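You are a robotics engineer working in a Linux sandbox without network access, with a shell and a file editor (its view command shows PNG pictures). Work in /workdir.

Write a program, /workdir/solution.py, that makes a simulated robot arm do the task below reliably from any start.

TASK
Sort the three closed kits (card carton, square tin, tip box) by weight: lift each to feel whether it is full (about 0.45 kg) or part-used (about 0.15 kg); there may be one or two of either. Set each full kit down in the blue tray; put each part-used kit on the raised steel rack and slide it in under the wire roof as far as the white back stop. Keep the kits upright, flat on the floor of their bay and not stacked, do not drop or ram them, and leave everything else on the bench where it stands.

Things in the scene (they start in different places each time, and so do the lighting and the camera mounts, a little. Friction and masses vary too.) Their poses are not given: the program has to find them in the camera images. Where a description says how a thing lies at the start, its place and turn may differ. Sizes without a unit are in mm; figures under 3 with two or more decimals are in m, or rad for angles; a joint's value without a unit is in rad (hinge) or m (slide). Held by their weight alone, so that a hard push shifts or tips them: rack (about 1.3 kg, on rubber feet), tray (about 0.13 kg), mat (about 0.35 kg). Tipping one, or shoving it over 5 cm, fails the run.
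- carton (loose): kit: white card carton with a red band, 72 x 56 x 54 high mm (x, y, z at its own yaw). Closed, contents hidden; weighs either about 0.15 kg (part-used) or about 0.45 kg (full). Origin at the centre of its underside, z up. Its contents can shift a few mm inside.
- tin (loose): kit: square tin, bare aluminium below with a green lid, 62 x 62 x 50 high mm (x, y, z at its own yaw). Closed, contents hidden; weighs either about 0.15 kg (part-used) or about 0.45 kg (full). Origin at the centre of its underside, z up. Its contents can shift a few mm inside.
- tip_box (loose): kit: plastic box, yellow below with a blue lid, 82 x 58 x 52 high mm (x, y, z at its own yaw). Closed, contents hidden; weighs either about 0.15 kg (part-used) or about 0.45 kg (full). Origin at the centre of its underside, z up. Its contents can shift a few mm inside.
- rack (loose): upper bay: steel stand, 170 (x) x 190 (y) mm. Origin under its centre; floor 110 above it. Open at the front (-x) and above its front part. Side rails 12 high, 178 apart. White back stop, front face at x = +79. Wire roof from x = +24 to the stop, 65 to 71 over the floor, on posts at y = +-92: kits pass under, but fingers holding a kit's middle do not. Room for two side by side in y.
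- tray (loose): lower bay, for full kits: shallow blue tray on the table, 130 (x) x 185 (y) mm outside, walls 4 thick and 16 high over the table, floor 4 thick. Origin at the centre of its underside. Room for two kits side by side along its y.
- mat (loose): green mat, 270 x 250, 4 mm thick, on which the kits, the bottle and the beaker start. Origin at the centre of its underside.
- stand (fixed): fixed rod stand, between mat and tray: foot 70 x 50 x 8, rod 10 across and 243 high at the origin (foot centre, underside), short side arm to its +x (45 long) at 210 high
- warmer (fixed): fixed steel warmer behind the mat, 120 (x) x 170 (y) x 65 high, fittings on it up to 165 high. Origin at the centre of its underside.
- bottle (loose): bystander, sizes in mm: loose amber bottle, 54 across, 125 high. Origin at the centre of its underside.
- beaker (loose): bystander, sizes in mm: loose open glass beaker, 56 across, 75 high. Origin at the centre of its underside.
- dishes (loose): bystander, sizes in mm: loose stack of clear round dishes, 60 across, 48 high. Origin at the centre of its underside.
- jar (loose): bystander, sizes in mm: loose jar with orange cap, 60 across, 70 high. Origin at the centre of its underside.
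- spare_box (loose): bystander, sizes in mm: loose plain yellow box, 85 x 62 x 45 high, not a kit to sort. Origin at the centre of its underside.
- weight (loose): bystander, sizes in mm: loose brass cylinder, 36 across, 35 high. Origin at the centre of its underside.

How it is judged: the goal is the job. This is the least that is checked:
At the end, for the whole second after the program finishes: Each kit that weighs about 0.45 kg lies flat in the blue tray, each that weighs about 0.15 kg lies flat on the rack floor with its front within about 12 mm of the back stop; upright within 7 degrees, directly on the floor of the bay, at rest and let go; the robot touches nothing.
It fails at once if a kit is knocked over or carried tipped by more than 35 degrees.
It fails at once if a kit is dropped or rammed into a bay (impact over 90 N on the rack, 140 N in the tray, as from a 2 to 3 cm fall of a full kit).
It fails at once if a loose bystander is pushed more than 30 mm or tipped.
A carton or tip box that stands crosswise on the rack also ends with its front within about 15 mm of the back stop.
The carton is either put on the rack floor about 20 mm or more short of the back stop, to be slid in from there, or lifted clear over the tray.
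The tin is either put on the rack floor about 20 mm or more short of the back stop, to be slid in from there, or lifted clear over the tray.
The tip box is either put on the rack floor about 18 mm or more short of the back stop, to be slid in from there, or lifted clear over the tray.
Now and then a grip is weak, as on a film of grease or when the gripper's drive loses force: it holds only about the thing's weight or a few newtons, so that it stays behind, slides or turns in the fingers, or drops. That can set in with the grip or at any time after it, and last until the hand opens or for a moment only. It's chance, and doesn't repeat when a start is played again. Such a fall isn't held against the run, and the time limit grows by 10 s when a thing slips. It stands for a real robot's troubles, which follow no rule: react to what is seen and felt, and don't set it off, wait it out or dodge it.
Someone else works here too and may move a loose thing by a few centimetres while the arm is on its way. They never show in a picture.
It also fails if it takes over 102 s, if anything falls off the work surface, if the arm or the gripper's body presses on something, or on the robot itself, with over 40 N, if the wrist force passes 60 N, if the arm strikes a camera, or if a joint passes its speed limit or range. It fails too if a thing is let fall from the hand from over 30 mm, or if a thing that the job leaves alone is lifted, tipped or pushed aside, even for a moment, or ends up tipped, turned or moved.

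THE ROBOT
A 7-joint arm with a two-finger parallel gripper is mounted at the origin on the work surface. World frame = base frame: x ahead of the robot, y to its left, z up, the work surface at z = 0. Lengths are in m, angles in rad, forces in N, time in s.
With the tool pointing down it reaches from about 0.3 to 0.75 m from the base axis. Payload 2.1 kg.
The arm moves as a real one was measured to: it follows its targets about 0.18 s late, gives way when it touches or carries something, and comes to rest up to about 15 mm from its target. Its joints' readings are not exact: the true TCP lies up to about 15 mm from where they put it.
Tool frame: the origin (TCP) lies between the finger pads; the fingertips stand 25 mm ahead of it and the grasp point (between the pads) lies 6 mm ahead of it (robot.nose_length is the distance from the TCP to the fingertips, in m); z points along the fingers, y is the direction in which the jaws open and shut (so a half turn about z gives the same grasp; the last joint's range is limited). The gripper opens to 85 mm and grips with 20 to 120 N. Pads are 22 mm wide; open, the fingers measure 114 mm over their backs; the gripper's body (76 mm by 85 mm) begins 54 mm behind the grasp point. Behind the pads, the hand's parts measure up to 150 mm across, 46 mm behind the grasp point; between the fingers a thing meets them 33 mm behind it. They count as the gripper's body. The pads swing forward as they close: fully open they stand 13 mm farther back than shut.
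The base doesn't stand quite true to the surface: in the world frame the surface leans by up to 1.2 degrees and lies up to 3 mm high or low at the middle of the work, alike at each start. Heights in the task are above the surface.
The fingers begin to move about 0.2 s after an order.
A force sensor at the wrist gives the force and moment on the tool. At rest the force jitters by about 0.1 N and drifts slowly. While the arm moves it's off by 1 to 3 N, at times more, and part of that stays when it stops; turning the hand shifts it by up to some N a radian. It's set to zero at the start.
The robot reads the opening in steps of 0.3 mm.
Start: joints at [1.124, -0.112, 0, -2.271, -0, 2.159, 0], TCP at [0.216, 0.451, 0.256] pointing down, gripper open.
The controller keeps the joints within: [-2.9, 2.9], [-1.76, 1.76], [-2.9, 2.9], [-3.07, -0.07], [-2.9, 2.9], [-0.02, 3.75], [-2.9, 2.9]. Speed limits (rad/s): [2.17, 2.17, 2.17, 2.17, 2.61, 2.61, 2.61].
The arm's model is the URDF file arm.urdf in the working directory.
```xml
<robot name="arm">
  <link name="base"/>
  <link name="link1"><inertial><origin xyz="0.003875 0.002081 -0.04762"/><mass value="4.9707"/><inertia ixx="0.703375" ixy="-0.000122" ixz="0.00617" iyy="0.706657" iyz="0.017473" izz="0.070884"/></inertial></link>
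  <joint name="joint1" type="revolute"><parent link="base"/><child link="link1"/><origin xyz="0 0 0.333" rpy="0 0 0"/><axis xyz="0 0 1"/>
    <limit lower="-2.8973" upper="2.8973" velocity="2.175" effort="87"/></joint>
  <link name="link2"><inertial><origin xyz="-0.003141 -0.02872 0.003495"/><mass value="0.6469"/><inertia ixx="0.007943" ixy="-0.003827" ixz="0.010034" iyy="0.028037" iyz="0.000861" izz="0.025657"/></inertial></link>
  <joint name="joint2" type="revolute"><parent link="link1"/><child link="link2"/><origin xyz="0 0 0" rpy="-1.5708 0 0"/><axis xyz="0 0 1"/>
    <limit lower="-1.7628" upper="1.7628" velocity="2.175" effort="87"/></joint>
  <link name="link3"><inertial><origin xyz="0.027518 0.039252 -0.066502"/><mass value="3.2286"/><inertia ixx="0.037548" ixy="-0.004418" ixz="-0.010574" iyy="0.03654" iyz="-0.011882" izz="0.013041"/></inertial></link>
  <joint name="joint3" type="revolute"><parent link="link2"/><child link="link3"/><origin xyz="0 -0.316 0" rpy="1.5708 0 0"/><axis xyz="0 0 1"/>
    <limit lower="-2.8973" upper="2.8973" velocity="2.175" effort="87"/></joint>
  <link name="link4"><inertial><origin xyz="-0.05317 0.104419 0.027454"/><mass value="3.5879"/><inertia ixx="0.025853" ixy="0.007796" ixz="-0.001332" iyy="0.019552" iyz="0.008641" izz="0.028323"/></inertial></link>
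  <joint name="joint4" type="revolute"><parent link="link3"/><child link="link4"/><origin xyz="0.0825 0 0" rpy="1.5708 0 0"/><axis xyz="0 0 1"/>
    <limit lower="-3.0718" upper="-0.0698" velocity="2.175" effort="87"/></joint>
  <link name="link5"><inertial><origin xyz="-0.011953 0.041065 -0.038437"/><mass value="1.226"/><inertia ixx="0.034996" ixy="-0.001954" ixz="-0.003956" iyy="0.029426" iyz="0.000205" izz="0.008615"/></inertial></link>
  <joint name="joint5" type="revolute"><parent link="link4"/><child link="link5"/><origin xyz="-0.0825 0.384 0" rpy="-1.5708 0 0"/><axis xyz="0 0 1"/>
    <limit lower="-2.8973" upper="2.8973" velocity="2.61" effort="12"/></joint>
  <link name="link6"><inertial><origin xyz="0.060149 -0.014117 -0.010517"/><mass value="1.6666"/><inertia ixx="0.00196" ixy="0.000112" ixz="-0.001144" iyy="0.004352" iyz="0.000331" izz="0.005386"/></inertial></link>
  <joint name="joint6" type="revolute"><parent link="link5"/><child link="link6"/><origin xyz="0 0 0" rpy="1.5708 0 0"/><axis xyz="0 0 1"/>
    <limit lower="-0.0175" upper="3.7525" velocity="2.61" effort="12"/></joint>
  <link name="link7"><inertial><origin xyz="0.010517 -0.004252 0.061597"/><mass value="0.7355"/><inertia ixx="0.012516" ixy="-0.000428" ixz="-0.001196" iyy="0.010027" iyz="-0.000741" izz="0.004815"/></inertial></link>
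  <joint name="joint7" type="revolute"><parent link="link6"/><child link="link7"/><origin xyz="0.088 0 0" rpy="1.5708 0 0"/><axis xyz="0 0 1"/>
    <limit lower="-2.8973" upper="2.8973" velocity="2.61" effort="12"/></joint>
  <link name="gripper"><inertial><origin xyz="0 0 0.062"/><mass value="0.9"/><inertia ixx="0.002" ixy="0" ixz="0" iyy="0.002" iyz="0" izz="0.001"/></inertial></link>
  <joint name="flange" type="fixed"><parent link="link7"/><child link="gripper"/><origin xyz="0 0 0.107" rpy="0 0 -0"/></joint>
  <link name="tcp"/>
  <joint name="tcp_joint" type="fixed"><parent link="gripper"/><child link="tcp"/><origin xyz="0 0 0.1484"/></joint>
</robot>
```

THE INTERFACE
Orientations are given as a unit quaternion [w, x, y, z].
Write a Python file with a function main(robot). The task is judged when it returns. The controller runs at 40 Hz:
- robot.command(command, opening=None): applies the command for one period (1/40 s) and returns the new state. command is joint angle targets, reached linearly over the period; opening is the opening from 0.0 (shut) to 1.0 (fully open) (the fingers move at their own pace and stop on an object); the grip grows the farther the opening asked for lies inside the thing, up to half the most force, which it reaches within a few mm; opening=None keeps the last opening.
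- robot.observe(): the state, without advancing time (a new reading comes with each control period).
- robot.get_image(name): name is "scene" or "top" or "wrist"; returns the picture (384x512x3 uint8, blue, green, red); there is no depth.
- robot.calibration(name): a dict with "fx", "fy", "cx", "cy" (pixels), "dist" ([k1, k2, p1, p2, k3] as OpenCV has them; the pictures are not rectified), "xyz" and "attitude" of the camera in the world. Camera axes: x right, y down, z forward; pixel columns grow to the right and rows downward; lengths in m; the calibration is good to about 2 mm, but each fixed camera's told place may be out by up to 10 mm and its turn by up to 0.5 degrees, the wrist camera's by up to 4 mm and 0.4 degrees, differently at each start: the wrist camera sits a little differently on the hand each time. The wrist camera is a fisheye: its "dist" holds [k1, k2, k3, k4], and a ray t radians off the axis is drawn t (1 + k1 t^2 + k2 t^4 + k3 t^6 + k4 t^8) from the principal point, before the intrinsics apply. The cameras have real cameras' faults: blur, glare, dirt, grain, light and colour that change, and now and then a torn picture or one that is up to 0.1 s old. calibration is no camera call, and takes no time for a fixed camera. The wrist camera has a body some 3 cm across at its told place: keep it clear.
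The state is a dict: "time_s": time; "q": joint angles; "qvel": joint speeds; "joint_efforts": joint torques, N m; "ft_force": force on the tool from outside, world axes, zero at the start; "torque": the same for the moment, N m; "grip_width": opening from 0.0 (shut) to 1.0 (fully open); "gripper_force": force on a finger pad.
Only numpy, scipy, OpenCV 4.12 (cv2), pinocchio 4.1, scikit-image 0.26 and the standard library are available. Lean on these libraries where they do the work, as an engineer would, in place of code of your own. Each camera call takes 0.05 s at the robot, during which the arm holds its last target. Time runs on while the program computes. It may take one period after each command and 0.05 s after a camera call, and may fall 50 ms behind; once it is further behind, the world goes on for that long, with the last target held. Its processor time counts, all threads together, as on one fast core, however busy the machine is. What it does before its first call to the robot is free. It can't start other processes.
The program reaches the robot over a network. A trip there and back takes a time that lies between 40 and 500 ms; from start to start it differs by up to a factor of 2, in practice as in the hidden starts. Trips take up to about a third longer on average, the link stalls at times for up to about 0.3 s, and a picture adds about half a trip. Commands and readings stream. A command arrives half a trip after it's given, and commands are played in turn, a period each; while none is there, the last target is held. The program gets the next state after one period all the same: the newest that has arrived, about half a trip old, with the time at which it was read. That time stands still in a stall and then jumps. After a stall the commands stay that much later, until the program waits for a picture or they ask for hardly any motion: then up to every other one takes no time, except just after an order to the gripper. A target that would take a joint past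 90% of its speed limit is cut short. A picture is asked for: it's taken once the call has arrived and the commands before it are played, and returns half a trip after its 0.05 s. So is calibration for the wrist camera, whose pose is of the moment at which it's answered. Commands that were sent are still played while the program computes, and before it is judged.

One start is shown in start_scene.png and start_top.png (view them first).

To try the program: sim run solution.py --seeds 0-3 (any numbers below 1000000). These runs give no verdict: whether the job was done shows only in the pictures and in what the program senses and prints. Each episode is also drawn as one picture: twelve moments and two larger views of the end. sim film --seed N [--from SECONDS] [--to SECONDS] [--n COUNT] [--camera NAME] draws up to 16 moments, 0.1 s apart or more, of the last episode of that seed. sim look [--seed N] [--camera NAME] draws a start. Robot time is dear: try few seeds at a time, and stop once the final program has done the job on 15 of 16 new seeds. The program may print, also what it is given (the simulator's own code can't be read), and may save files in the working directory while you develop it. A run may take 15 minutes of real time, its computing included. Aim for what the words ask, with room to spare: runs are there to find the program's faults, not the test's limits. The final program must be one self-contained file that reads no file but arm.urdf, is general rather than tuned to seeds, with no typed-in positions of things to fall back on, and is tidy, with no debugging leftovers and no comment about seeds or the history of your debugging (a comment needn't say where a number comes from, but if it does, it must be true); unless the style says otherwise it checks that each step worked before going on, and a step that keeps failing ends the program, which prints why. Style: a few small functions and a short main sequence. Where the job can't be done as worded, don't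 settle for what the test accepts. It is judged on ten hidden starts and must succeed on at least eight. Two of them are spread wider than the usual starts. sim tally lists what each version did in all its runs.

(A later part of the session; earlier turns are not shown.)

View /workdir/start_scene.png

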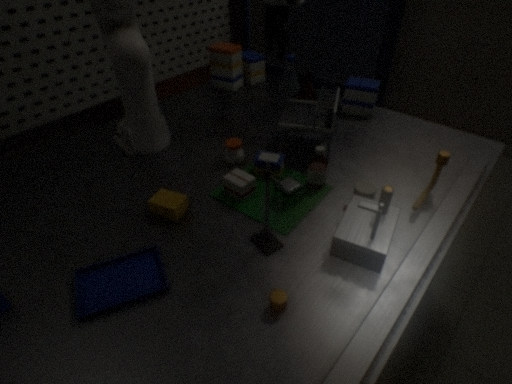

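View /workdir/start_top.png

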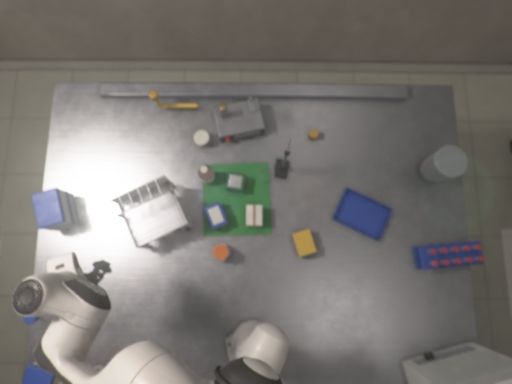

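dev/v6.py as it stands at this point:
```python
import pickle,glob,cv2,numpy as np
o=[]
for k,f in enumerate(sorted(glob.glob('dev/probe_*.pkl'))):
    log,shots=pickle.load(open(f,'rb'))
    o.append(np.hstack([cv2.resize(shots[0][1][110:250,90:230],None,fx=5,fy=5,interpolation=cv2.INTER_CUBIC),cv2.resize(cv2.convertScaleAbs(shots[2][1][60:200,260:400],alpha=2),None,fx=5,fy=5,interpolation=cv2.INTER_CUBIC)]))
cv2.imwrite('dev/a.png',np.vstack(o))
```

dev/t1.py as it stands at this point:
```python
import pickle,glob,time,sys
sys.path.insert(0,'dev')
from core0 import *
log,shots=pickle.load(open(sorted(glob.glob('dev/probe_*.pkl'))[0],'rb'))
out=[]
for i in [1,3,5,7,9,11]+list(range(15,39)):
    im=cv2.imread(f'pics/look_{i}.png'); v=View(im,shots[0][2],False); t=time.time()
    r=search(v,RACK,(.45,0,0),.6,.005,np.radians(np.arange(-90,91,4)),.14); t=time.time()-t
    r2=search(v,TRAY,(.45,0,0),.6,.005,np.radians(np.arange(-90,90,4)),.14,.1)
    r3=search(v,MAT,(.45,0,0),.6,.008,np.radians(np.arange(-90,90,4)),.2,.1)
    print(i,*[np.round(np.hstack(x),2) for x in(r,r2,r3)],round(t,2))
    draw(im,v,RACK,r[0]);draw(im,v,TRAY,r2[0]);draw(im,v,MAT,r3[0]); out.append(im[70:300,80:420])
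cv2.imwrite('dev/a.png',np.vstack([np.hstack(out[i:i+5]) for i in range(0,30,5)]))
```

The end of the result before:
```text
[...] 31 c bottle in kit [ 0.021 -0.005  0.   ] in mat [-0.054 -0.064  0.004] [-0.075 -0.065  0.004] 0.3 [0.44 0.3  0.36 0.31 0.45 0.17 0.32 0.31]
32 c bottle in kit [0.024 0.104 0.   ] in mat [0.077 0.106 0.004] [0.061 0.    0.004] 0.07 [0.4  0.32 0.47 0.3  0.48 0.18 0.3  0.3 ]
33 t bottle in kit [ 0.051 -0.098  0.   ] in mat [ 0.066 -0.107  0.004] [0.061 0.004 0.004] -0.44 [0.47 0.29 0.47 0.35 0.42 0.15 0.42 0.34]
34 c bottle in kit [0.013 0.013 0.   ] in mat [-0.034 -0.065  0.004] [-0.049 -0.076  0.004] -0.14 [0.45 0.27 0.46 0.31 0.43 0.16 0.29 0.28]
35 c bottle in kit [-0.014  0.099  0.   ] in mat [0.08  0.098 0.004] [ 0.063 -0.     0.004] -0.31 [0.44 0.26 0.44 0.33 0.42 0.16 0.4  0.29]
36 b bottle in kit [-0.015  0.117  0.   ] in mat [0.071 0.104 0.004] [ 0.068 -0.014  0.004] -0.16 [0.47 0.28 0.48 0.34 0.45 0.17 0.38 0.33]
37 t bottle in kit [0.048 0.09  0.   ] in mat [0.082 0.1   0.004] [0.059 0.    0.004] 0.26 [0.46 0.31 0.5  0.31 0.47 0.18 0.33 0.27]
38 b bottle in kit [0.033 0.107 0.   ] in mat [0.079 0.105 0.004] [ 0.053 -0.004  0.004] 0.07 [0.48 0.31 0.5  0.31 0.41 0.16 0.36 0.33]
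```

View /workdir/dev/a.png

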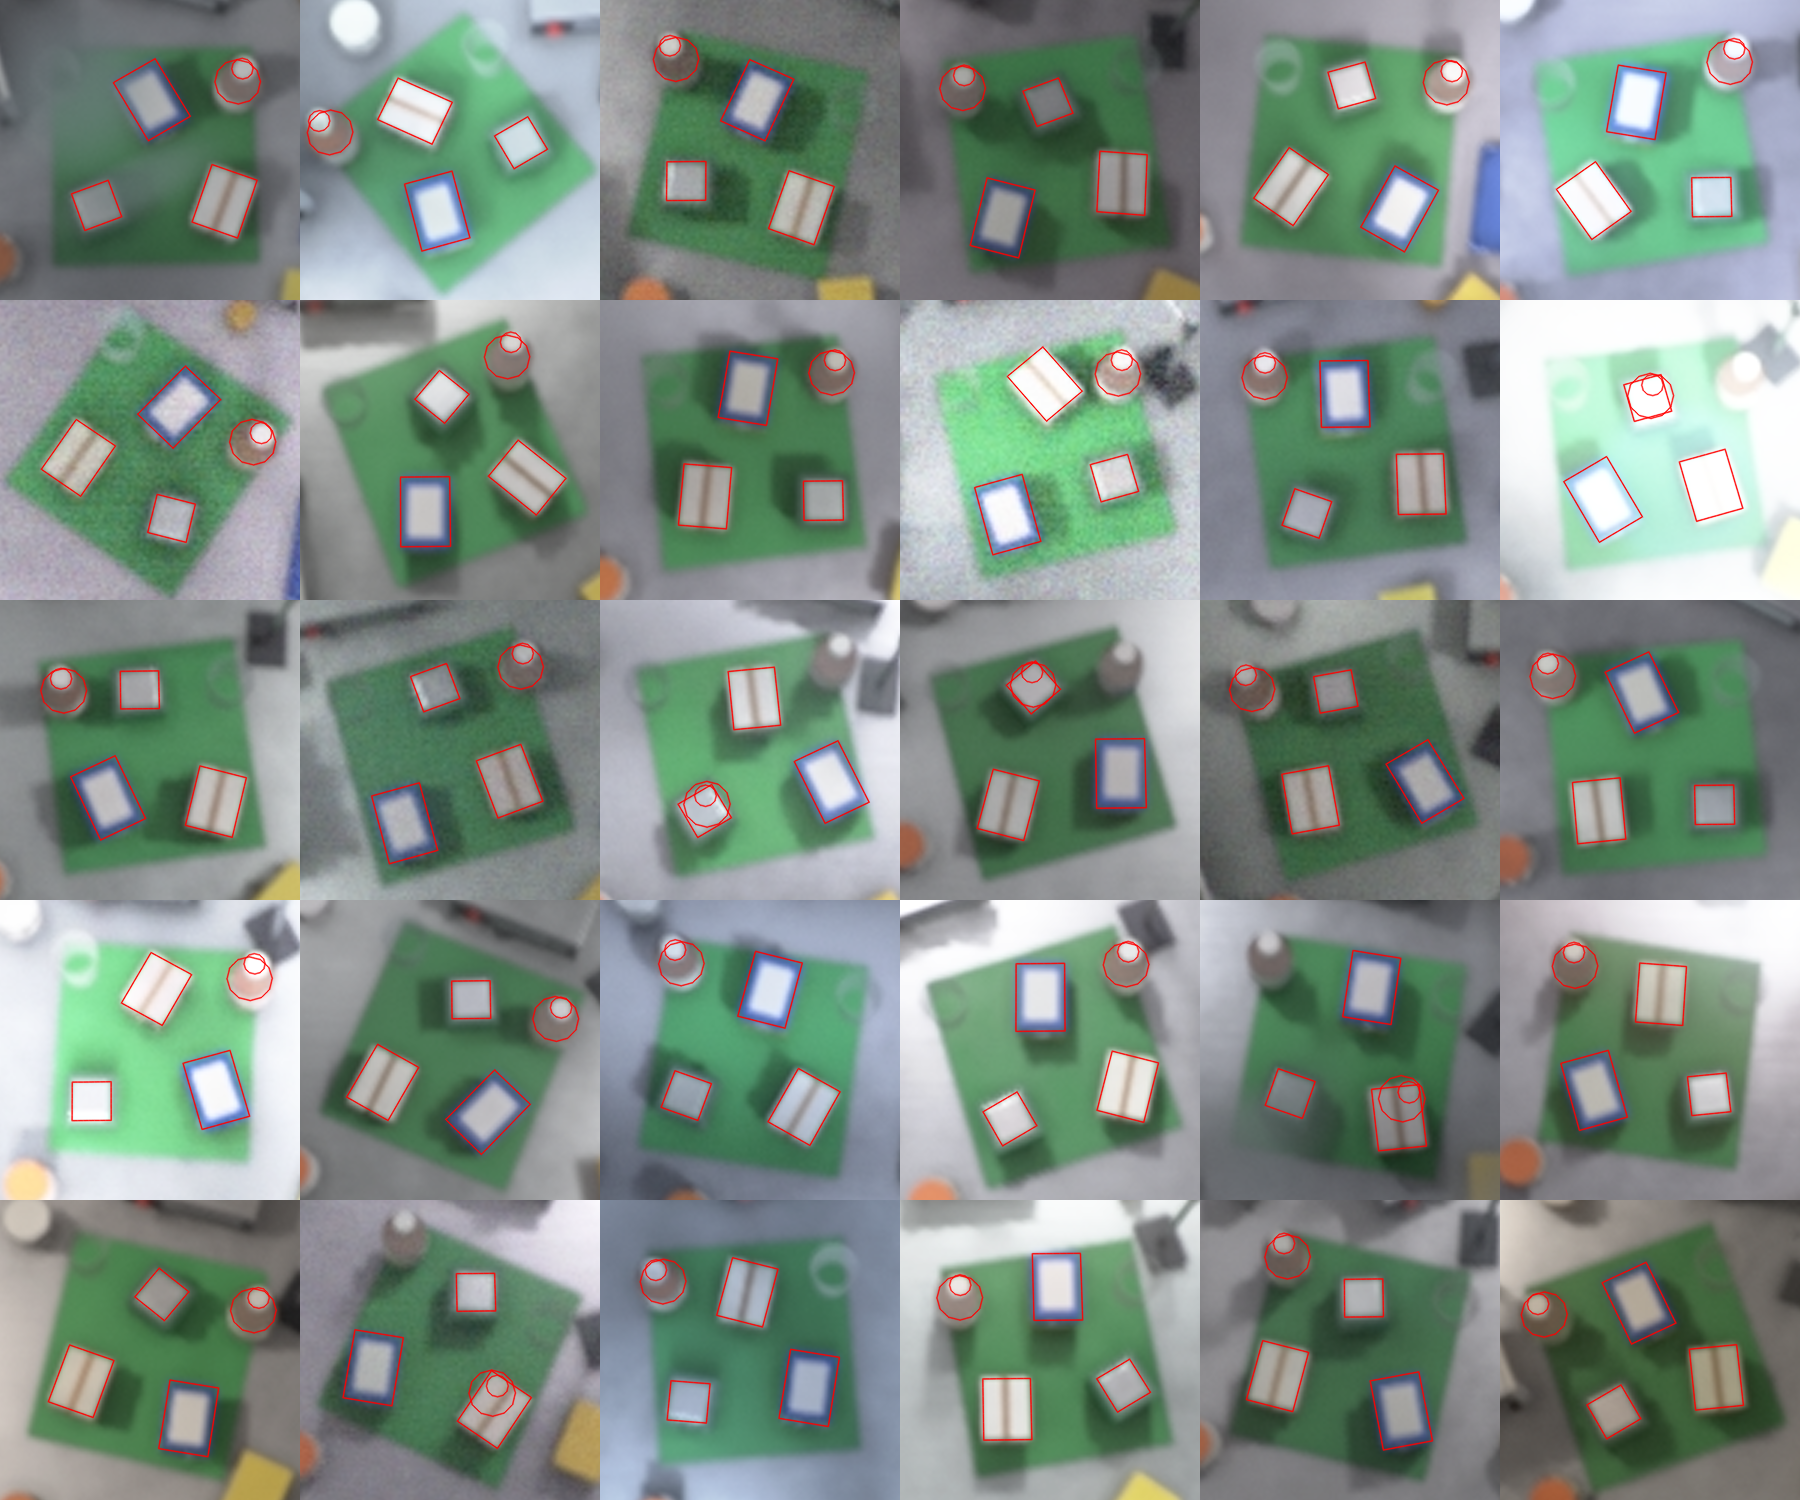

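```bash
cd /workdir; cat > solution.py <<'E'
"""Sort three kits by weight: full ones into the tray, part-used ones under the rack's roof.

Things are found by fitting models of their edges to the pictures: roughly in the top camera,
then exactly in the wrist camera, just before the hand goes to them. A thing's pose is a pin.SE3.
A hand pose is (x, y, z, yaw, tilt), where a positive tilt points the fingers ahead of the hand.
"""
from dataclasses import dataclass
from itertools import product

import cv2
import numpy as np
import pinocchio as pin
from scipy.optimize import least_squares

cv2.setNumThreads(1)

MM = 1e-3
PERIOD = 1 / 40
TRIES = 4
MAX_GAP = 85 * MM           # between the open pads
LOOK_HEIGHT = 0.31          # of the TCP; the fingers clear everything on the bench
CARRY_HEIGHT = 0.155        # of a kit's underside; clears the bottle and the rack's rails
GRIP_HEIGHT = 42 * MM       # of the TCP over a kit's underside
FULL_WEIGHT, USED_WEIGHT = 0.45 * 9.81, 0.15 * 9.81
STOP_X = 79 * MM            # the back stop's face, in the rack's frame
PUSH_TILT = 0.35            # keeps the knuckles back from the roof
PUSH_GAP = 24 * MM          # two fingertips, a little apart, keep a pushed kit square


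class Failure(Exception):
    """The job can't go on."""


class Retry(Exception):
    """This try at a kit went wrong; look again and start over."""


# ---------------------------------------------------------------- geometry

def placed(x=0.0, y=0.0, z=0.0, yaw=0.0, tilt=0.0):
    return pin.SE3(pin.rpy.rpyToMatrix(0.0, -tilt, yaw), np.array([x, y, z], float))


def apply(pose, points):
    return points @ pose.rotation.T + pose.translation


def yaw_of(pose):
    return np.arctan2(pose.rotation[1, 0], pose.rotation[0, 0])


def hand_pose(pose):
    return np.r_[pose.translation, yaw_of(pose), np.arcsin(pose.rotation[2, 0])]


def wrap(angle, period=2 * np.pi):
    return (angle + period / 2) % period - period / 2


def bearing(point):
    return np.arctan2(point[1], point[0])


def corners(low, high):
    return np.array(list(product(*zip(low, high))))


# ---------------------------------------------------------------- the things

def outline(points, z, colour, sign):
    """Level edges round a counter-clockwise polygon, in mm. The sign is +1 if there is more of
    the colour inside than outside, -1 if there is less, and 0 if it can be either."""
    points = np.c_[points, np.full(len(points), z)] * MM
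    return [(a, b, colour, sign) for a, b in zip(points, np.roll(points, -1, axis=0))]


def rectangle(length, width, z, colour, sign, x=0, y=0):
    """Edges in the order +y, -x, -y, +x."""
    unit = np.array([(1, 1), (-1, 1), (-1, -1), (1, -1)])
    return outline(unit * (length / 2, width / 2) + (x, y), z, colour, sign)


def ring(radius, z, colour, sign):
    angles = (np.arange(16) + 0.5) * np.pi / 8
    return outline(radius * np.c_[np.cos(angles), np.sin(angles)], z, colour, sign)


@dataclass(eq=False)
class Thing:
    name: str
    size: tuple                 # mm; of a bay: the length and width of its floor, and its height
    edges: list
    contrast: float = 0.06      # of an edge that counts as half seen
    pose: pin.SE3 = None
    bay: "Thing" = None         # where a kit belongs, once it is weighed
    done: bool = False

    def __post_init__(self):
        self.size = np.array(self.size) * MM

    def box(self):
        return self.size * (-0.5, -0.5, 0), self.size * (0.5, 0.5, 1)


RACK = Thing("rack", (170, 178, 110), [
    *(e for y in (-92, 92) for e in rectangle(106, 6, 122, "grey", 1, x=-32, y=y)[:3]),  # rails
    *rectangle(3, 70, 109, "grey", 1, x=-86.3)[1::2],                                    # label
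    *(rectangle(170, 52, 110, "grey", 0, y=y)[1] for y in (-62, 62)),                    # front
    *rectangle(6, 184, 178, "grey", 0, x=27)[1::2],                                      # roof bar
    *(e for y in range(-64, 65, 32) for e in rectangle(44, 4, 178, "grey", 0, x=54, y=y)[::2]),
    rectangle(6, 190, 180, "grey", 1, x=82)[3],                                          # stop
    rectangle(6, 178, 110, "grey", 1, x=82)[1]], contrast=0.03)
TRAY = Thing("tray", (122, 177, 4), rectangle(130, 185, 16, "blue", 1))
MAT = Thing("mat", (270, 250, 4), rectangle(270, 250, 4, "green", 1))
STAND = Thing("stand", (10, 10, 243), rectangle(70, 50, 8, "grey", -1), contrast=0.1)
BOTTLE = Thing("bottle", (54, 54, 125),
               ring(12, 125, "grey", 1) + ring(27, 63, "red", 1) + ring(27, 35, "green", -1))
BEAKER = Thing("beaker", (56, 56, 75),
               ring(29, 75, "green", -1) + ring(29, 75, "grey", 1) + ring(25, 75, "grey", -1),
               contrast=0.02)
KITS = [
    Thing("carton", (72, 56, 54),
          rectangle(72, 56, 54, "grey", 1) + rectangle(72, 7, 54, "red", 1)[::2]),
    Thing("tin", (62, 62, 50),
          rectangle(46, 46, 50, "grey", 1) + rectangle(46, 46, 50, "green", -1)),
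    Thing("tip box", (82, 58, 52),
          rectangle(82, 58, 52, "blue", 1) + rectangle(60, 40, 52, "blue", -1))]


def hand_boxes(gap):
    """The hand as boxes about the TCP (x ahead, y along the jaws, z up)."""
    half = gap / 2 / MM
    boxes = [((-38, -43, 48), (38, 43, 140)),           # body
             ((-95, -40, 100), (-40, 0, 140)),          # camera
             ((-60, -60, 140), (60, 60, 400))]          # wrist
    for side in (-1, 1):
        boxes += [((-11, side * half, -22), (11, side * (half + 15), 20)),      # finger
                  ((-20, side * half, 20), (20, side * (half + 32), 90))]       # knuckle
    return [np.sort(box, axis=0) * MM for box in boxes]


def obstacles(but):
    """What the hand could hit, as upright cylinders: rows of (x, y, top, radius)."""
    rows = []

    def add(thing, points, radius):
        if thing.pose is not None and thing is not but:
            rows.extend((*point, radius) for point in apply(thing.pose, np.array(points)))

    add(BOTTLE, [(0, 0, 100 * MM)], 27 * MM)
    add(BOTTLE, [(0, 0, 125 * MM)], 15 * MM)
    add(BEAKER, [(0, 0, 75 * MM)], 28 * MM)
    add(STAND, [(0, 0, 250 * MM), (20 * MM, 0, 225 * MM), (40 * MM, 0, 225 * MM)], 10 * MM)
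    across = np.linspace(-92, 92, 9) * MM
    add(RACK, [(x, y, 181 * MM) for x in (30 * MM, 80 * MM) for y in across], 6 * MM)
    add(RACK, [(x, y, 122 * MM) for x in 0.9 * across for y in across[::8]], 4 * MM)
    for kit in KITS:
        length, width, height = kit.size - (20 * MM, 20 * MM, 0)
        add(kit, list(product(np.linspace(-length, length, 4) / 2,
                              np.linspace(-width, width, 4) / 2, [height])), 12 * MM)
    return np.array(rows)


def clearance(pose, boxes, cylinders):
    """The least room beside the boxes, with the hand at this pose or anywhere above it."""
    tops = apply(placed(*pose[:4]).inverse(), cylinders[:, :3])
    room = np.inf
    for low, high in boxes:
        beside = np.linalg.norm((tops - np.clip(tops, low, high))[:, :2], axis=1) - cylinders[:, 3]
        room = beside.min(initial=room, where=tops[:, 2] > low[2])
    return room


# ---------------------------------------------------------------- seeing

class View:
    """One picture: its colour channels, its camera's pose, and which of its pixels are of use."""

    def __init__(self, image, lens, pose):
        self.lens, self.pose = lens, pose
        b, g, r = cv2.split(cv2.GaussianBlur(image.astype(np.float32), (0, 0), 0.7))
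        grey = (b + g + r) / 3
        light = cv2.blur(cv2.blur(grey, (21, 21)), (21, 21)) + 15
        self.channels = {"grey": grey / light, "blue": (b - r) / light,
                         "green": (g - (r + b) / 2) / light, "red": (r - g) / light}
        self.usable = np.pad(np.ones_like(grey)[4:-4, 4:-4], 4)

    def project(self, points):
        """World points to pixels. (OpenCV's routines are too slow here, as they add Jacobians.)"""
        local = apply(self.pose.inverse(), points)
        depth = np.maximum(local[..., 2], 0.01)
        x, y = local[..., 0] / depth, local[..., 1] / depth
        r2, k = x * x + y * y + 1e-12, self.lens["dist"]
        if len(k) == 4:
            angle = np.arctan(np.sqrt(r2))
            scale = angle * np.polyval([*k[::-1], 1], angle ** 2) / np.sqrt(r2)
            u, v = x * scale, y * scale
        else:
            scale = np.polyval([k[4], k[1], k[0], 1], np.minimum(r2, 1.5))
            u = x * scale + 2 * k[2] * x * y + k[3] * (r2 + 2 * x * x)
            v = y * scale + 2 * k[3] * x * y + k[2] * (r2 + 2 * y * y)
        return np.stack([self.lens["fx"] * u + self.lens["cx"],
                         self.lens["fy"] * v + self.lens["cy"]], axis=-1)

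    def hide(self, pose, box):
        """Leave out the pixels that a box covers."""
        hull = cv2.convexHull(self.project(apply(pose, corners(*box))).astype(np.int32))
        cv2.fillConvexPoly(self.usable, hull, 0)
        cv2.polylines(self.usable, [hull], True, 0, 9)


def read(channel, pixels):
    return cv2.remap(channel, pixels.astype(np.float32), None, cv2.INTER_LINEAR,
                     borderMode=cv2.BORDER_REPLICATE)


def spread(a, b, step):
    count = max(1, round(np.linalg.norm(b - a) / step))
    return a + np.outer((np.arange(count) + 0.5) / count, b - a)


def search(view, thing, guess, span, turn, cell, allowed=None):
    """The best (score, pose) over a grid of shifts and turns from a guess. The picture is laid
    on the plane of each edge; edges along x and edges along y must both match for a good score."""
    radius = max(np.linalg.norm(end[:2]) for edge in thing.edges for end in edge[:2])
    steps, rim = int(span / cell), int(radius / cell) + 2
    axis, side = np.arange(-steps - rim, steps + rim + 1) * cell, 2 * steps + 1
    grid = np.dstack(np.meshgrid(axis, axis, [0.0], indexing="ij"))
    layers = {}
    for z, colour in {(a[2], colour) for a, _, colour, _ in thing.edges}:
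        pixels = view.project(apply(guess, grid + (0, 0, z)))
        slope = np.array(np.gradient(read(view.channels[colour], pixels)))
        usable = read(view.usable, pixels)
        layers[z, colour] = slope * usable / (np.hypot(*slope) + thing.contrast), 0.1 * (1 - usable)
    places = apply(guess, grid[rim:-rim, rim:-rim])
    barred = 0 if allowed is None else ~allowed(places)
    best = (-np.inf, guess)
    for yaw in np.linspace(-turn, turn, 2 * round(turn * radius / (1.5 * cell)) + 1):
        sums, counts = np.zeros((2, side, side), np.float32), np.zeros((2, 1, 1))
        rotation = placed(yaw=yaw).rotation
        for a, b, colour, sign in thing.edges:
            (gx, gy), hidden = layers[a[2], colour]
            tx, ty, _ = (rotation @ (b - a) / np.linalg.norm(b - a)).tolist()
            across = gy * tx - gx * ty
            match = hidden + (sign * across if sign else abs(across) - abs(gx * tx + gy * ty))
            group = int(abs(b[1] - a[1]) > abs(b[0] - a[0]))
            for i, j, _ in np.round(spread(a, b, 3 * cell) @ rotation.T / cell).astype(int) + rim:
                sums[group] += match[i:i + side, j:j + side]
                counts[group] += 1
        score = np.sqrt(np.maximum(sums / counts, 0).prod(axis=0)) - barred
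        i, j = np.unravel_index(score.argmax(), score.shape)
        if score[i, j] > best[0]:
            best = (score[i, j], guess * placed(axis[i + rim], axis[j + rim], 0, yaw))
    return best


def refine(view, thing, start, lean):
    """Fit a pose to the edges near it; it may lean by about that angle. Returns the pose and the
    share of the edges in view that it explains, along x or along y, whichever is less."""
    samples = [(point, (b - a) / np.linalg.norm(b - a), colour, sign)
               for a, b, colour, sign in thing.edges for point in spread(a, b, 3 * MM)]
    points, tangents, colours, signs = map(np.array, zip(*samples))
    slack = np.array([20 * MM, 20 * MM, 10 * MM, lean, lean, 0.2])
    change, rows = np.zeros(6), np.arange(len(points))

    def pixels(change, points=points):
        return view.project(apply(start * pin.exp6(change * slack), points))

    for reach in (7, 4, 3):
        at = pixels(change)
        along = pixels(change, points + tangents * MM) - at
        along /= np.linalg.norm(along, axis=1, keepdims=True)
        inward = along[:, ::-1] * (1, -1)
        offsets = np.arange(-reach - 1, reach + 1.1, 0.25)
        lines = at[:, None] + offsets[:, None] * inward[:, None]
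        profile = np.zeros(lines.shape[:2])
        for colour, shift in product(set(colours), (-2, 0, 2)):
            mine = colours == colour
            profile[mine] += read(view.channels[colour], lines[mine] + shift * along[mine, None]) / 3
        rise, offsets = profile[:, 8:] - profile[:, :-8], offsets[4:-4]
        rise = np.where(signs[:, None] == 0, abs(rise), rise * signs[:, None])
        peak = (rise * np.exp(-0.3 * (offsets / reach) ** 2)).argmax(axis=1)
        usable = read(view.usable, lines).min(axis=1) > 0.99
        strength = np.clip(rise[rows, peak] / (2 * thing.contrast), 0, 1) * usable
        targets = at + offsets[peak, None] * inward

        def misses(change):
            return ((pixels(change) - targets) * inward).sum(axis=1)

        change = least_squares(lambda c: np.r_[np.sqrt(strength) * misses(c), c], change,
                               loss="soft_l1", f_scale=0.7, max_nfev=5).x
    explained = (abs(misses(change)) < 1.8) & (strength > 0.25)
    crosswise = abs(tangents[:, 1]) > abs(tangents[:, 0])
    share = min(explained[group].sum() / max(usable[group].sum(), 0.2 * group.sum())
                for group in (crosswise, ~crosswise))
    return start * pin.exp6(change * slack), share


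def find(view, thing, guess, span=50 * MM, turn=0.35, rises=(0,), lean=0.005):
    """The thing's exact pose in a wrist picture, or None if it isn't near the guess."""
    tries = [search(view, thing, guess * placed(z=rise), span, turn, 2 * MM) for rise in rises]
    pose, share = refine(view, thing, max(tries, key=lambda t: t[0])[1], lean)
    return pose if share > 0.5 else None


def camera_pose(lens):
    return pin.SE3(pin.Quaternion(*map(float, lens["attitude"])).matrix(), np.array(lens["xyz"]))


def clear_of(things, distance):
    """A test for places that are in reach and at least this far from the things."""
    def allowed(places):
        free = abs(np.hypot(places[..., 0], places[..., 1]) - 0.55) < 0.25
        for thing in things:
            free &= np.linalg.norm((places - thing.pose.translation)[..., :2], axis=-1) > distance
        return free
    return allowed


# ---------------------------------------------------------------- the arm

class Arm:
    """Smooth hand motions, the gripper, the force sensor and the wrist camera.

    The arm is a set of soft springs with friction, so each target leads the wanted joint angles
    by the stretch that gives the torque needed. The constants are rounded from fits to its logs.
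    """
    STIFFNESS, HAND_STIFFNESS = np.diag([40.0, 30, 50, 25, 35, 25, 10]), np.diag([400] * 3 + [15] * 3)
    DAMPING, HAND_DAMPING = np.diag([4.0, 6, 5, 5, 3, 2, 1]), np.diag([37] * 3 + [2] * 3)
    FRICTION = np.array([0.65, 1.12, 0.45, 1.2, 0.95, 0.46, 0.53])
    BIAS = np.array([-0.1, -0.5, 0.1, -0.28, 0.18, -0.07, 0.0])
    FLIP = pin.SE3(np.diag([1.0, -1, -1]), np.zeros(3))     # the tool frame's z points down

    def __init__(self, robot):
        self.model = pin.buildModelFromUrdf("arm.urdf")
        self.data = self.model.createData()
        self.tcp, self.flange = self.model.getFrameId("tcp"), self.model.getFrameId("gripper")
        self.robot, self.state = robot, robot.observe()
        self.q = np.array(self.state["q"])
        self.pose = hand_pose(self.hand())
        self.lens = robot.calibration("wrist")
        self.mount = self.hand().actInv(camera_pose(self.lens))
        self.opening, self.load, self.unloaded = 1.0, 0.0, 0.0

    def forward(self, q):
        pin.framesForwardKinematics(self.model, self.data, np.asarray(q, float))
        return self.data.oMf[self.tcp] * self.FLIP

    def inverse(self, pose, q):
        """Joint angles for a hand pose, from nearby ones; the third joint stays as it is."""
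        goal = placed(*pose) * self.FLIP
        for _ in range(40):
            error = pin.log6((self.forward(q) * self.FLIP).actInv(goal)).vector
            if np.linalg.norm(error) < 1e-5:
                if np.all(q > self.model.lowerPositionLimit + 0.05) \
                        and np.all(q < self.model.upperPositionLimit - 0.05):
                    return q
                break
            jacobian = pin.computeFrameJacobian(self.model, self.data, q, self.tcp)
            q = q + np.insert(np.linalg.solve(np.delete(jacobian, 2, axis=1), error), 2, 0)
        raise Failure(f"the hand can't reach {np.round(pose, 3)}")

    def hand(self):
        return self.forward(self.state["q"])

    def gap(self):
        return self.state["grip_width"] * MAX_GAP

    def step(self, q, speed=np.zeros(7), acceleration=np.zeros(7)):
        jacobian = pin.computeFrameJacobian(self.model, self.data, q, self.flange,
                                            pin.LOCAL_WORLD_ALIGNED)
        torque = (pin.rnea(self.model, self.data, q, speed, acceleration).copy()
                  - pin.computeGeneralizedGravity(self.model, self.data, q)
                  + (self.DAMPING + jacobian.T @ self.HAND_DAMPING @ jacobian) @ speed
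                  + self.FRICTION * np.tanh(speed / 0.005) + self.BIAS + self.load * jacobian[2])
        springs = self.STIFFNESS + jacobian.T @ self.HAND_STIFFNESS @ jacobian
        self.state = self.robot.command(q + np.linalg.solve(springs, torque), self.opening)
        self.q = q

    def rest(self, seconds):
        """Hold still; returns the mean force over the last 0.1 s."""
        forces = []
        for _ in range(round(seconds / PERIOD)):
            self.step(self.q)
            forces.append(self.state["ft_force"])
        return np.mean(forces[-4:], axis=0)

    def settle(self, stop=None):
        """Hold until the readings have caught up with the commands and the arm is still."""
        sent, still = self.state["time_s"], 0
        while still < 3 and self.state["time_s"] < sent + 1.2:
            self.step(self.q)
            if stop and stop():
                return True
            there = np.linalg.norm(self.hand().translation - self.pose[:3]) < 15 * MM
            quiet = abs(self.state["qvel"]).max() < 0.025
            still = still + 1 if there and quiet and self.state["time_s"] > sent + 0.15 else 0
        return False

    def follow(self, poses, stop=None):
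        """Pass through one hand pose a period. If stop() comes true, stay there and say so."""
        path = [self.q]
        for pose in poses:
            path.append(self.inverse(pose, path[-1]))
        path = np.array(path + path[-1:])
        speeds = np.gradient(path, PERIOD, axis=0)
        for q, speed, acceleration in zip(path[1:], speeds[1:], np.gradient(speeds, PERIOD, axis=0)[1:]):
            self.step(q, speed, acceleration)
            if stop and stop():
                self.pose = hand_pose(self.forward(q))
                return True
        self.pose = np.array(poses[-1])
        return self.settle(stop)

    def move(self, *goals, speed=0.45, stop=None):
        """Move straight from goal to goal, rounding the corners a little."""
        legs = np.diff([self.pose, *goals], axis=0)
        lengths = np.linalg.norm(legs * (1, 1, 1, 0.3, 0.3), axis=1)
        spans = np.maximum(np.sqrt(4.5 * lengths), 1.875 * lengths / speed).clip(0.3)
        overlaps = 0.35 * np.minimum(spans[1:], spans[:-1])
        starts = np.r_[0, np.cumsum(spans[:-1] - overlaps)]
        times = np.arange(PERIOD, starts[-1] + spans[-1] + PERIOD, PERIOD)
        u = ((times[:, None] - starts) / spans).clip(0, 1)
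        return self.follow(self.pose + (u ** 3 * (10 - 15 * u + 6 * u * u)) @ legs, stop)

    def creep(self, goal, speed, stop):
        """Move at a slow, even speed; at a touch, stop pressing and say so."""
        count = int(np.linalg.norm((goal - self.pose)[:3]) / speed / PERIOD) + 2
        touched = self.follow(np.linspace(self.pose, goal, count)[1:], stop)
        if touched:
            self.relax()
        return touched

    def relax(self):
        """Take the place where the hand is as its target."""
        self.pose[:3] = self.hand().translation
        self.q = self.inverse(self.pose, self.q)

    def aimed(self, goal):
        """A nearby goal, shifted by as much as the resting arm is now short of its target."""
        return goal + (self.pose - hand_pose(self.hand())) * (1, 1, 1, 1, 0)

    def feels(self, direction, newtons):
        """A test for the force along a direction having grown by this much from now."""
        before = self.rest(0.1)
        return lambda: (self.state["ft_force"] - before) @ direction > newtons

    def fingers(self, gap):
        """Work the fingers and wait until they are there or have stopped on something."""
        self.opening, gaps = min(gap / MAX_GAP, 1.0), []
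        sent = self.state["time_s"]
        while abs(self.gap() - self.opening * MAX_GAP) > 1.5 * MM and len(gaps) < 60:
            self.step(self.q)
            gaps.append(self.gap())
            if self.state["time_s"] > sent + 0.5 and np.ptp(gaps[-5:]) < 0.4 * MM \
                    and self.state["gripper_force"] > 5:
                break

    def view(self):
        image = cv2.medianBlur(self.robot.get_image("wrist"), 3)
        self.state = self.robot.observe()
        view = View(image, self.lens, self.hand() * self.mount)
        for box in hand_boxes(self.gap())[3:] + [((-20 * MM, -0.07, 40 * MM), (0.04, 0.07, 0.09))]:
            view.hide(self.hand(), box)
        return view


# ---------------------------------------------------------------- looking about

def survey_bench(robot):
    """Rough poses of everything from the top camera."""
    lens = robot.calibration("top")
    view = View(np.median([robot.get_image("top") for _ in range(3)], axis=0), lens, camera_pose(lens))
    found = []
    for thing, turn, cell in ((MAT, np.pi / 4, 8), (TRAY, np.pi / 2, 8), (RACK, 1.0, 5), (STAND, np.pi / 2, 6)):
        score, thing.pose = search(view, thing, placed(x=0.5), 0.6, turn, cell * MM, clear_of(found, 0.11))
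        if score < 0.1:
            raise Failure(f"can't find the {thing.name} in the top camera")
        found.append(thing)
    for kit in KITS:
        kit.pose = search(view, kit, MAT.pose * placed(z=MAT.size[2]), 0.14, np.pi / 2, 3 * MM)[1]


def look_from_above(arm, pose, ahead=25 * MM, yaw=None):
    """Bring the hand high over a place, where the wrist camera sees all round it."""
    yaw = bearing(pose.translation) if yaw is None else yaw
    x, y = pose.translation[:2] + ahead * np.array([np.cos(yaw), np.sin(yaw)])
    scale = min(1.0, 0.72 / np.hypot(x, y))
    goal = np.array([scale * x, scale * y, LOOK_HEIGHT, yaw, 0.0])
    if arm.pose[2] < LOOK_HEIGHT - 10 * MM:
        arm.move(np.r_[arm.pose[:2], LOOK_HEIGHT, arm.pose[3:]], goal)
    else:
        arm.move(goal)


def locate(arm, thing, hidden=None, **options):
    """Update a thing's pose from the wrist camera; returns the view that showed it, or None."""
    for _ in range(2):
        view = arm.view()
        if hidden:
            view.hide(*hidden)
        pose = find(view, thing, thing.pose, **options)
        if pose is not None:
            thing.pose = placed(*pose.translation, yaw_of(pose))
            return view
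    return None


def survey_bay(arm, bay, **options):
    look_from_above(arm, bay.pose, yaw=yaw_of(bay.pose))
    view = locate(arm, bay, **options)
    if view is None:
        raise Failure(f"can't see the {bay.name} from above")
    return view


def survey_mat(arm):
    """Update the kits that wait on the mat and the glassware that stands beside them."""
    look_from_above(arm, MAT.pose)
    view = arm.view()
    for kit in KITS:
        if not kit.done:
            kit.pose = find(view, kit, kit.pose, span=60 * MM, turn=0.5) or kit.pose
    level = np.median([kit.pose.translation[2] for kit in KITS if not kit.done])
    centre = placed(*MAT.pose.translation[:2], level)
    BOTTLE.pose = search(view, BOTTLE, centre, 0.18, 0, 2 * MM, clear_of(KITS, 55 * MM))[1]
    BEAKER.pose = search(view, BEAKER, centre, 0.18, 0, 2 * MM, clear_of([*KITS, BOTTLE], 55 * MM))[1]


def seek(arm, kit):
    """Find a kit again round the place where it left the hand."""
    look_from_above(arm, kit.pose)
    floors = [MAT.pose.translation[2]]
    if np.linalg.norm((kit.pose.translation - RACK.pose.translation)[:2]) < 0.2:
        floors.append(RACK.pose.translation[2] + RACK.size[2])
    kit.pose = placed(*kit.pose.translation[:2], 0, yaw_of(kit.pose))
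    if not locate(arm, kit, span=0.15, turn=np.pi / 2, rises=floors, lean=0.02):
        raise Failure(f"can't find the {kit.name} standing upright")


# ---------------------------------------------------------------- picking up

def plan_grasp(kit):
    """The grasp that leaves most room for the hand: (room, grip, gap), where the grip is the
    hand's pose in the kit's frame."""
    cylinders, options = obstacles(but=kit), []
    for quarter, shift, spare in product(range(4), (0, -6, 6, -12, 12), (24, 17, 12)):
        width = kit.size[1 - quarter % 2]
        gap = min(width + spare * MM, MAX_GAP)
        grip = placed(yaw=quarter * np.pi / 2) * placed(x=shift * MM, z=GRIP_HEIGHT)
        pose = hand_pose(kit.pose * grip)
        twist = abs(wrap(pose[3] - bearing(pose)))
        if gap - width > 10 * MM and twist < 2.0:
            room = clearance(pose, hand_boxes(gap), cylinders)
            merit = (min(room, 20 * MM) + 0.3 * (gap - width) - 0.2 * abs(shift) * MM
                     - 2 * MM * twist - 0.4 * width)
            options.append((merit, room, grip, gap))
    return max(options, key=lambda option: option[0])[1:]


def close_in(arm, kit):
    """Bring the open fingers down round a kit, and return the grip."""
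    room, grip, gap = plan_grasp(kit)
    if room < -3 * MM:
        raise Failure(f"no room for the hand round the {kit.name}")
    arm.opening = gap / MAX_GAP
    hover = placed(z=kit.size[2] - GRIP_HEIGHT + 38 * MM) * grip
    goal = hand_pose(kit.pose * hover)
    arm.move(np.r_[goal[:2], arm.pose[2] - 30 * MM, goal[3:]], goal)
    expected = kit.pose
    for _ in range(3):
        if not locate(arm, kit, span=20 * MM, turn=0.2) \
                or np.linalg.norm((kit.pose.translation - expected.translation)[:2]) > 14 * MM:
            raise Retry("it is not where it was")
        off = arm.hand().actInv(kit.pose * hover)
        if abs(off.translation[1]) < 0.2 * (gap - kit.size[1]) and abs(yaw_of(off)) < 0.04:
            break
        arm.move(arm.aimed(hand_pose(kit.pose * hover)))
    if arm.move(arm.aimed(hand_pose(kit.pose * grip)), speed=0.09, stop=arm.feels((0, 0, 1), 4.0)):
        arm.relax()
        raise Retry("a finger met something on the way down")
    return grip


def held_pose(arm, view, kit, guess):
    """The kit's pose in the hand as the camera shows it, or None."""
    pose = find(view, kit, arm.hand() * guess, span=16 * MM, turn=0.05, lean=0.05)
    return None if pose is None else arm.hand().actInv(pose)


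def pick_up(arm, kit):
    """Grip a kit, lift it a little and weigh it. Returns its pose in the hand."""
    held = close_in(arm, kit).inverse()
    width = abs(held.rotation[1]) @ kit.size
    arm.unloaded = arm.rest(0.1)[2]
    arm.fingers(width - 20 * MM)
    if abs(arm.gap() - width) > 5 * MM:
        raise Retry("the fingers did not close on its sides")
    arm.load = (FULL_WEIGHT + USED_WEIGHT) / 2
    arm.move(arm.pose + (0, 0, 22 * MM, 0, 0), speed=0.1)
    seen = held_pose(arm, arm.view(), kit, held)
    weight = arm.unloaded - arm.rest(0.2)[2]
    nearest = min(FULL_WEIGHT, USED_WEIGHT, key=lambda w: abs(w - weight))
    if seen is None or abs(seen.translation[2] - held.translation[2]) > 12 * MM \
            or abs(weight - nearest) > 0.4 + 0.15 * nearest:
        set_down(arm, kit, held, kit.pose)
        raise Retry(f"it did not come up cleanly ({weight:.1f} N)")
    arm.load, kit.bay = weight, TRAY if nearest == FULL_WEIGHT else RACK
    print(f"{kit.name}: {weight / 9.81:.2f} kg, goes to the {kit.bay.name}")
    # The jaws centre the kit, so any sideways offset seen is an error in the camera's mount.
    arm.mount = placed(y=-np.clip(seen.translation[1], -5 * MM, 5 * MM)) * arm.mount
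    return placed(y=-seen.translation[1]) * seen


# ---------------------------------------------------------------- putting down

def kit_box(kit, held):
    points = apply(held, corners(*kit.box()))
    return points.min(axis=0), points.max(axis=0)


def hand_over(target, held):
    """The hand pose that sets the held kit level at a target, with the jaws along its y."""
    turn = wrap(yaw_of(held), np.pi / 2) - yaw_of(held)
    pose = hand_pose(target * (held * placed(yaw=turn)).inverse())
    tilt = np.clip(pose[4], -0.25, 0.25) if abs(pose[4]) > 0.06 else 0.0
    return np.r_[(target * placed(*-held.translation)).translation if tilt == 0 else pose[:3],
                 yaw_of(target), tilt]


def choose_slot(kit, held):
    """A free place for the kit on the floor of its bay, in the bay's frame."""
    bay, (low, high) = kit.bay, kit_box(kit, held)
    y = (bay.size[1] - (high - low)[1]) / 2 - 12 * MM
    taken = [np.sign(bay.pose.actInv(other.pose).translation[1])
             for other in KITS if other.done and other.bay is bay]
    slots = [placed(x * MM, side * y, bay.size[2]) for side in (-1, 1) if side not in taken
             for x in ((-38,) if bay is RACK else (0, -7, 7))]
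    if not slots:
        raise Failure(f"no room left in the {bay.name}")
    boxes, cylinders = hand_boxes(MAX_GAP), obstacles(but=kit)
    return max(slots, key=lambda slot: min(
        25 * MM, clearance(hand_over(bay.pose * slot, held), boxes, cylinders)))


def plan_route(start, goal, boxes, cylinders):
    """Waypoints at the goal's height that bend towards the base as far as it takes to keep clear
    of tall things; failing that, a way over them."""
    start = np.r_[start[:2], goal[2], start[3:]]
    needed = min(40 * MM, *(clearance(pose, boxes, cylinders) - 3 * MM for pose in (start, goal)))
    for pull, share in product((0, 0.05, 0.1, 0.15), (0.5, 0.2, 0.8)):
        via = start + share * (goal - start)
        via[:2] *= max(0.32 / np.hypot(*via[:2]), 1 - pull / np.hypot(*via[:2]))
        path = np.r_[np.linspace(start, via, 10), np.linspace(via, goal, 10)]
        if min(clearance(pose, boxes, cylinders) for pose in path) >= needed:
            return [start, via, goal] if pull else [start, goal]
    return [np.r_[pose[:2], LOOK_HEIGHT + 20 * MM, pose[3:]] for pose in (start, goal)] + [goal]


def carry(arm, kit, held, *goals):
    """Move with the kit in the hand, and check that it is still there."""
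    gap = arm.gap()
    lost = arm.move(*goals, speed=0.35, stop=lambda: arm.gap() < gap - 6 * MM)
    kit.pose = arm.hand() * held
    if lost or arm.unloaded - arm.rest(0.1)[2] < 0.4 * arm.load:
        raise Retry("it slipped from the fingers")


def put_in_bay(arm, kit, held):
    """Carry the kit over its place, come lower while the camera keeps track of the bay, set down."""
    bay, slot = kit.bay, choose_slot(kit, held)
    height = CARRY_HEIGHT - bay.size[2]
    goal = hand_over(bay.pose * slot * placed(z=height), held)
    boxes = hand_boxes(arm.gap()) + [kit_box(kit, held)]
    carry(arm, kit, held, *plan_route(arm.pose, goal, boxes, obstacles(but=kit)))
    for _ in range(5):
        view = locate(arm, bay, hidden=(arm.hand() * held, kit.box()), turn=0.25)
        if view is None:
            raise Failure(f"can't see the {bay.name} under the hand")
        view = arm.view() if False else view
        off = hand_over(bay.pose * slot, held) - hand_pose(arm.hand())
        if np.hypot(*off[:2]) < 5 * MM and abs(off[3]) < 0.04 and off[2] > -55 * MM:
            return set_down(arm, kit, held, bay.pose * slot)
        goal = arm.aimed(hand_over(bay.pose * slot * placed(z=30 * MM), held))
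        carry(arm, kit, held, np.r_[goal[:2], arm.pose[2], goal[3:]], goal)
    raise Failure(f"can't hold the {kit.name} steady over the {bay.name}")


def set_down(arm, kit, held, target):
    """Lower the kit until the floor takes its weight, and let go."""
    target = placed(*target.translation, yaw_of(target) + wrap(arm.pose[3] - yaw_of(target) + np.pi / 4, np.pi / 2) * 0)
    goal = arm.aimed(hand_over(target, held))
    landed = lambda: arm.state["ft_force"][2] > arm.unloaded + 1.5
    if not arm.move(goal + (0, 0, 8 * MM, 0, 0), speed=0.08, stop=landed):
        if not arm.creep(goal - (0, 0, 20 * MM, 0, 0), 0.025, landed):
            raise Failure(f"felt no floor under the {kit.name}")
    arm.load = 0.0
    arm.relax()
    kit.pose = placed(*(arm.hand() * held).translation[:2], target.translation[2], yaw_of(arm.hand() * held))
    arm.fingers(arm.gap() + 14 * MM)


def slide_in(arm, kit):
    """Push a kit that stands on the rack's floor up to the back stop."""
    stands = RACK.pose.actInv(kit.pose)
    length = abs(placed(yaw=yaw_of(stands) - wrap(yaw_of(stands), np.pi / 2)).rotation[0]) @ kit.size
    x, y, _ = stands.translation
    rear = apply(stands, corners(*kit.box()))[:, 0].min()
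    nose = placed(tilt=PUSH_TILT).act(np.array([11, 0, -24.5]) * MM)    # the pads' leading corner

    def pose(x, z=22 * MM):
        return hand_pose(RACK.pose * placed(x - nose[0], y, RACK.size[2] + z - nose[2], 0, PUSH_TILT))

    behind = pose(rear - 14 * MM)
    arm.move(np.r_[behind[:2], arm.pose[2], behind[3], arm.pose[4]], behind, speed=0.2)
    arm.fingers(PUSH_GAP)
    resists = arm.feels(-RACK.pose.rotation[:, 0], 3.5)
    error = arm.aimed(np.zeros(5))
    if arm.move(pose(STOP_X - length - 10 * MM) + error, speed=0.1, stop=resists):
        arm.relax()
    else:
        arm.creep(pose(STOP_X - length + 4 * MM) + error, 0.015, resists)
    arm.move(pose(-50 * MM, 40 * MM))


def inspect(arm, kit):
    arm.opening = 1.0
    view = survey_bay(arm, kit.bay)
    pose = find(view, kit, kit.pose, span=0.09)
    if pose is None:
        raise Retry("can't see it in its bay")
    kit.pose = pose
    print(kit.name, hand_pose(kit.bay.pose.actInv(pose)), apply(kit.bay.pose.actInv(pose), corners(*kit.box())).max(0))


def main(robot):
    arm = Arm(robot)
    survey_bench(robot)
    survey_bay(arm, RACK, span=70 * MM, rises=(-0.012, 0, 0.012))
    for _ in KITS:
        survey_mat(arm)
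        kit = max((k for k in KITS if not k.done), key=lambda k: plan_grasp(k)[0])
        held = pick_up(arm, kit)
        put_in_bay(arm, kit, held)
        if kit.bay is RACK:
            slide_in(arm, kit)
        inspect(arm, kit)
        kit.done = True
E
cat > dev/hook.py <<'E'

# ---- development recorder
import pickle as _pk, time as _tm, os as _os, traceback as _tb
_REC={'views':[],'log':[],'fits':[]}; _NOW=[0.]
_vi=View.__init__
def _init(self,image,lens,pose):
    _vi(self,image,lens,pose); self.idx=len(_REC['views']); _REC['views'].append(dict(image=np.array(image,np.uint8),lens=lens,pose=pose.homogeneous.copy(),t=_NOW[0],usable=self.usable))
View.__init__=_init
_se,_re=search,refine
def search(view,thing,guess,*a,**k):
    r=_se(view,thing,guess,*a,**k); _REC['fits'].append(('s',view.idx,thing.name,r[1].homogeneous.copy(),float(r[0]),guess.homogeneous.copy())); return r
def refine(view,thing,start,*a,**k):
    r=_re(view,thing,start,*a,**k); _REC['fits'].append(('r',view.idx,thing.name,r[0].homogeneous.copy(),float(r[1]),start.homogeneous.copy())); return r
_st=Arm.step
def _step(self,q,*a):
    _st(self,q,*a); _NOW[0]=self.state['time_s']; _REC['log'].append((q,dict(self.state,opening=self.opening)))
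Arm.step=_step
_REC['calls']=[]
def _trace(n):
    f=globals()[n]
    def g(*a,**k):
        _REC['calls'].append((_NOW[0],n,[x.name for x in a if isinstance(x,Thing)])); return f(*a,**k)
    globals()[n]=g
for _n in 'survey_bay survey_mat seek close_in pick_up put_in_bay set_down slide_in inspect'.split():
    if _n in globals(): _trace(_n)
_main=main
def main(robot):
    try: _main(robot)
    except Exception: print(_tb.format_exc()[-700:])
    _id=f'{int(_tm.time())%100000:05d}_{_os.getpid()}'; print('REC',_id,'t',_NOW[0])
    for v in _REC['views']: v['usable']=v['usable'].astype(bool)
    _pk.dump(_REC,open(f'dev/rec/{_id}.pkl','wb'))
E
mkdir -p dev/rec
(for s in $(seq 30 59); do sim look --seed $s --camera top; done) | tail -1
cat > dev/t5.py <<'E'
import pickle,glob,time,sys
sys.path.insert(0,'.')
import solution as S
from solution import *
log,shots=pickle.load(open(sorted(glob.glob('dev/probe_*.pkl'))[0],'rb'))
def draw(im,v,t,p,col=(0,0,255),k=1):
    for a,b,ch,s in t.edges:
        cv2.polylines(im,[np.round(((v.project(apply(p,np.linspace(a,b,6)))+.5)*k-.5)*16).astype(np.int32)],False,col,1,cv2.LINE_AA,4)
class R:
    def calibration(s,n): return shots[0][2]
    def get_image(s,n): return im
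se=S.search; sc=[]
def s2(*a,**k):
    t=time.process_time(); r=se(*a,**k); sc.append((round(float(r[0]),2),round(time.process_time()-t,2))); return r
S.search=s2
out=[]
for i in [1,3,5,7,9,11]+list(range(15,69)):
    im=cv2.imread(f'pics/look_{i}.png'); sc.clear()
    try: survey_bench(R())
    except Failure as e: print(e)
    print(i,sc); v=View(im,shots[0][2],camera_pose(shots[0][2]))
    for t in [RACK,TRAY,MAT,STAND]+KITS: draw(im,v,t,t.pose)
    out.append(im[80:270,90:410])
cv2.imwrite('dev/a.png',np.vstack([np.hstack(out[i:i+6]) for i in range(0,60,6)]))
E
OMP_NUM_THREADS=1 python dev/t5.py
```

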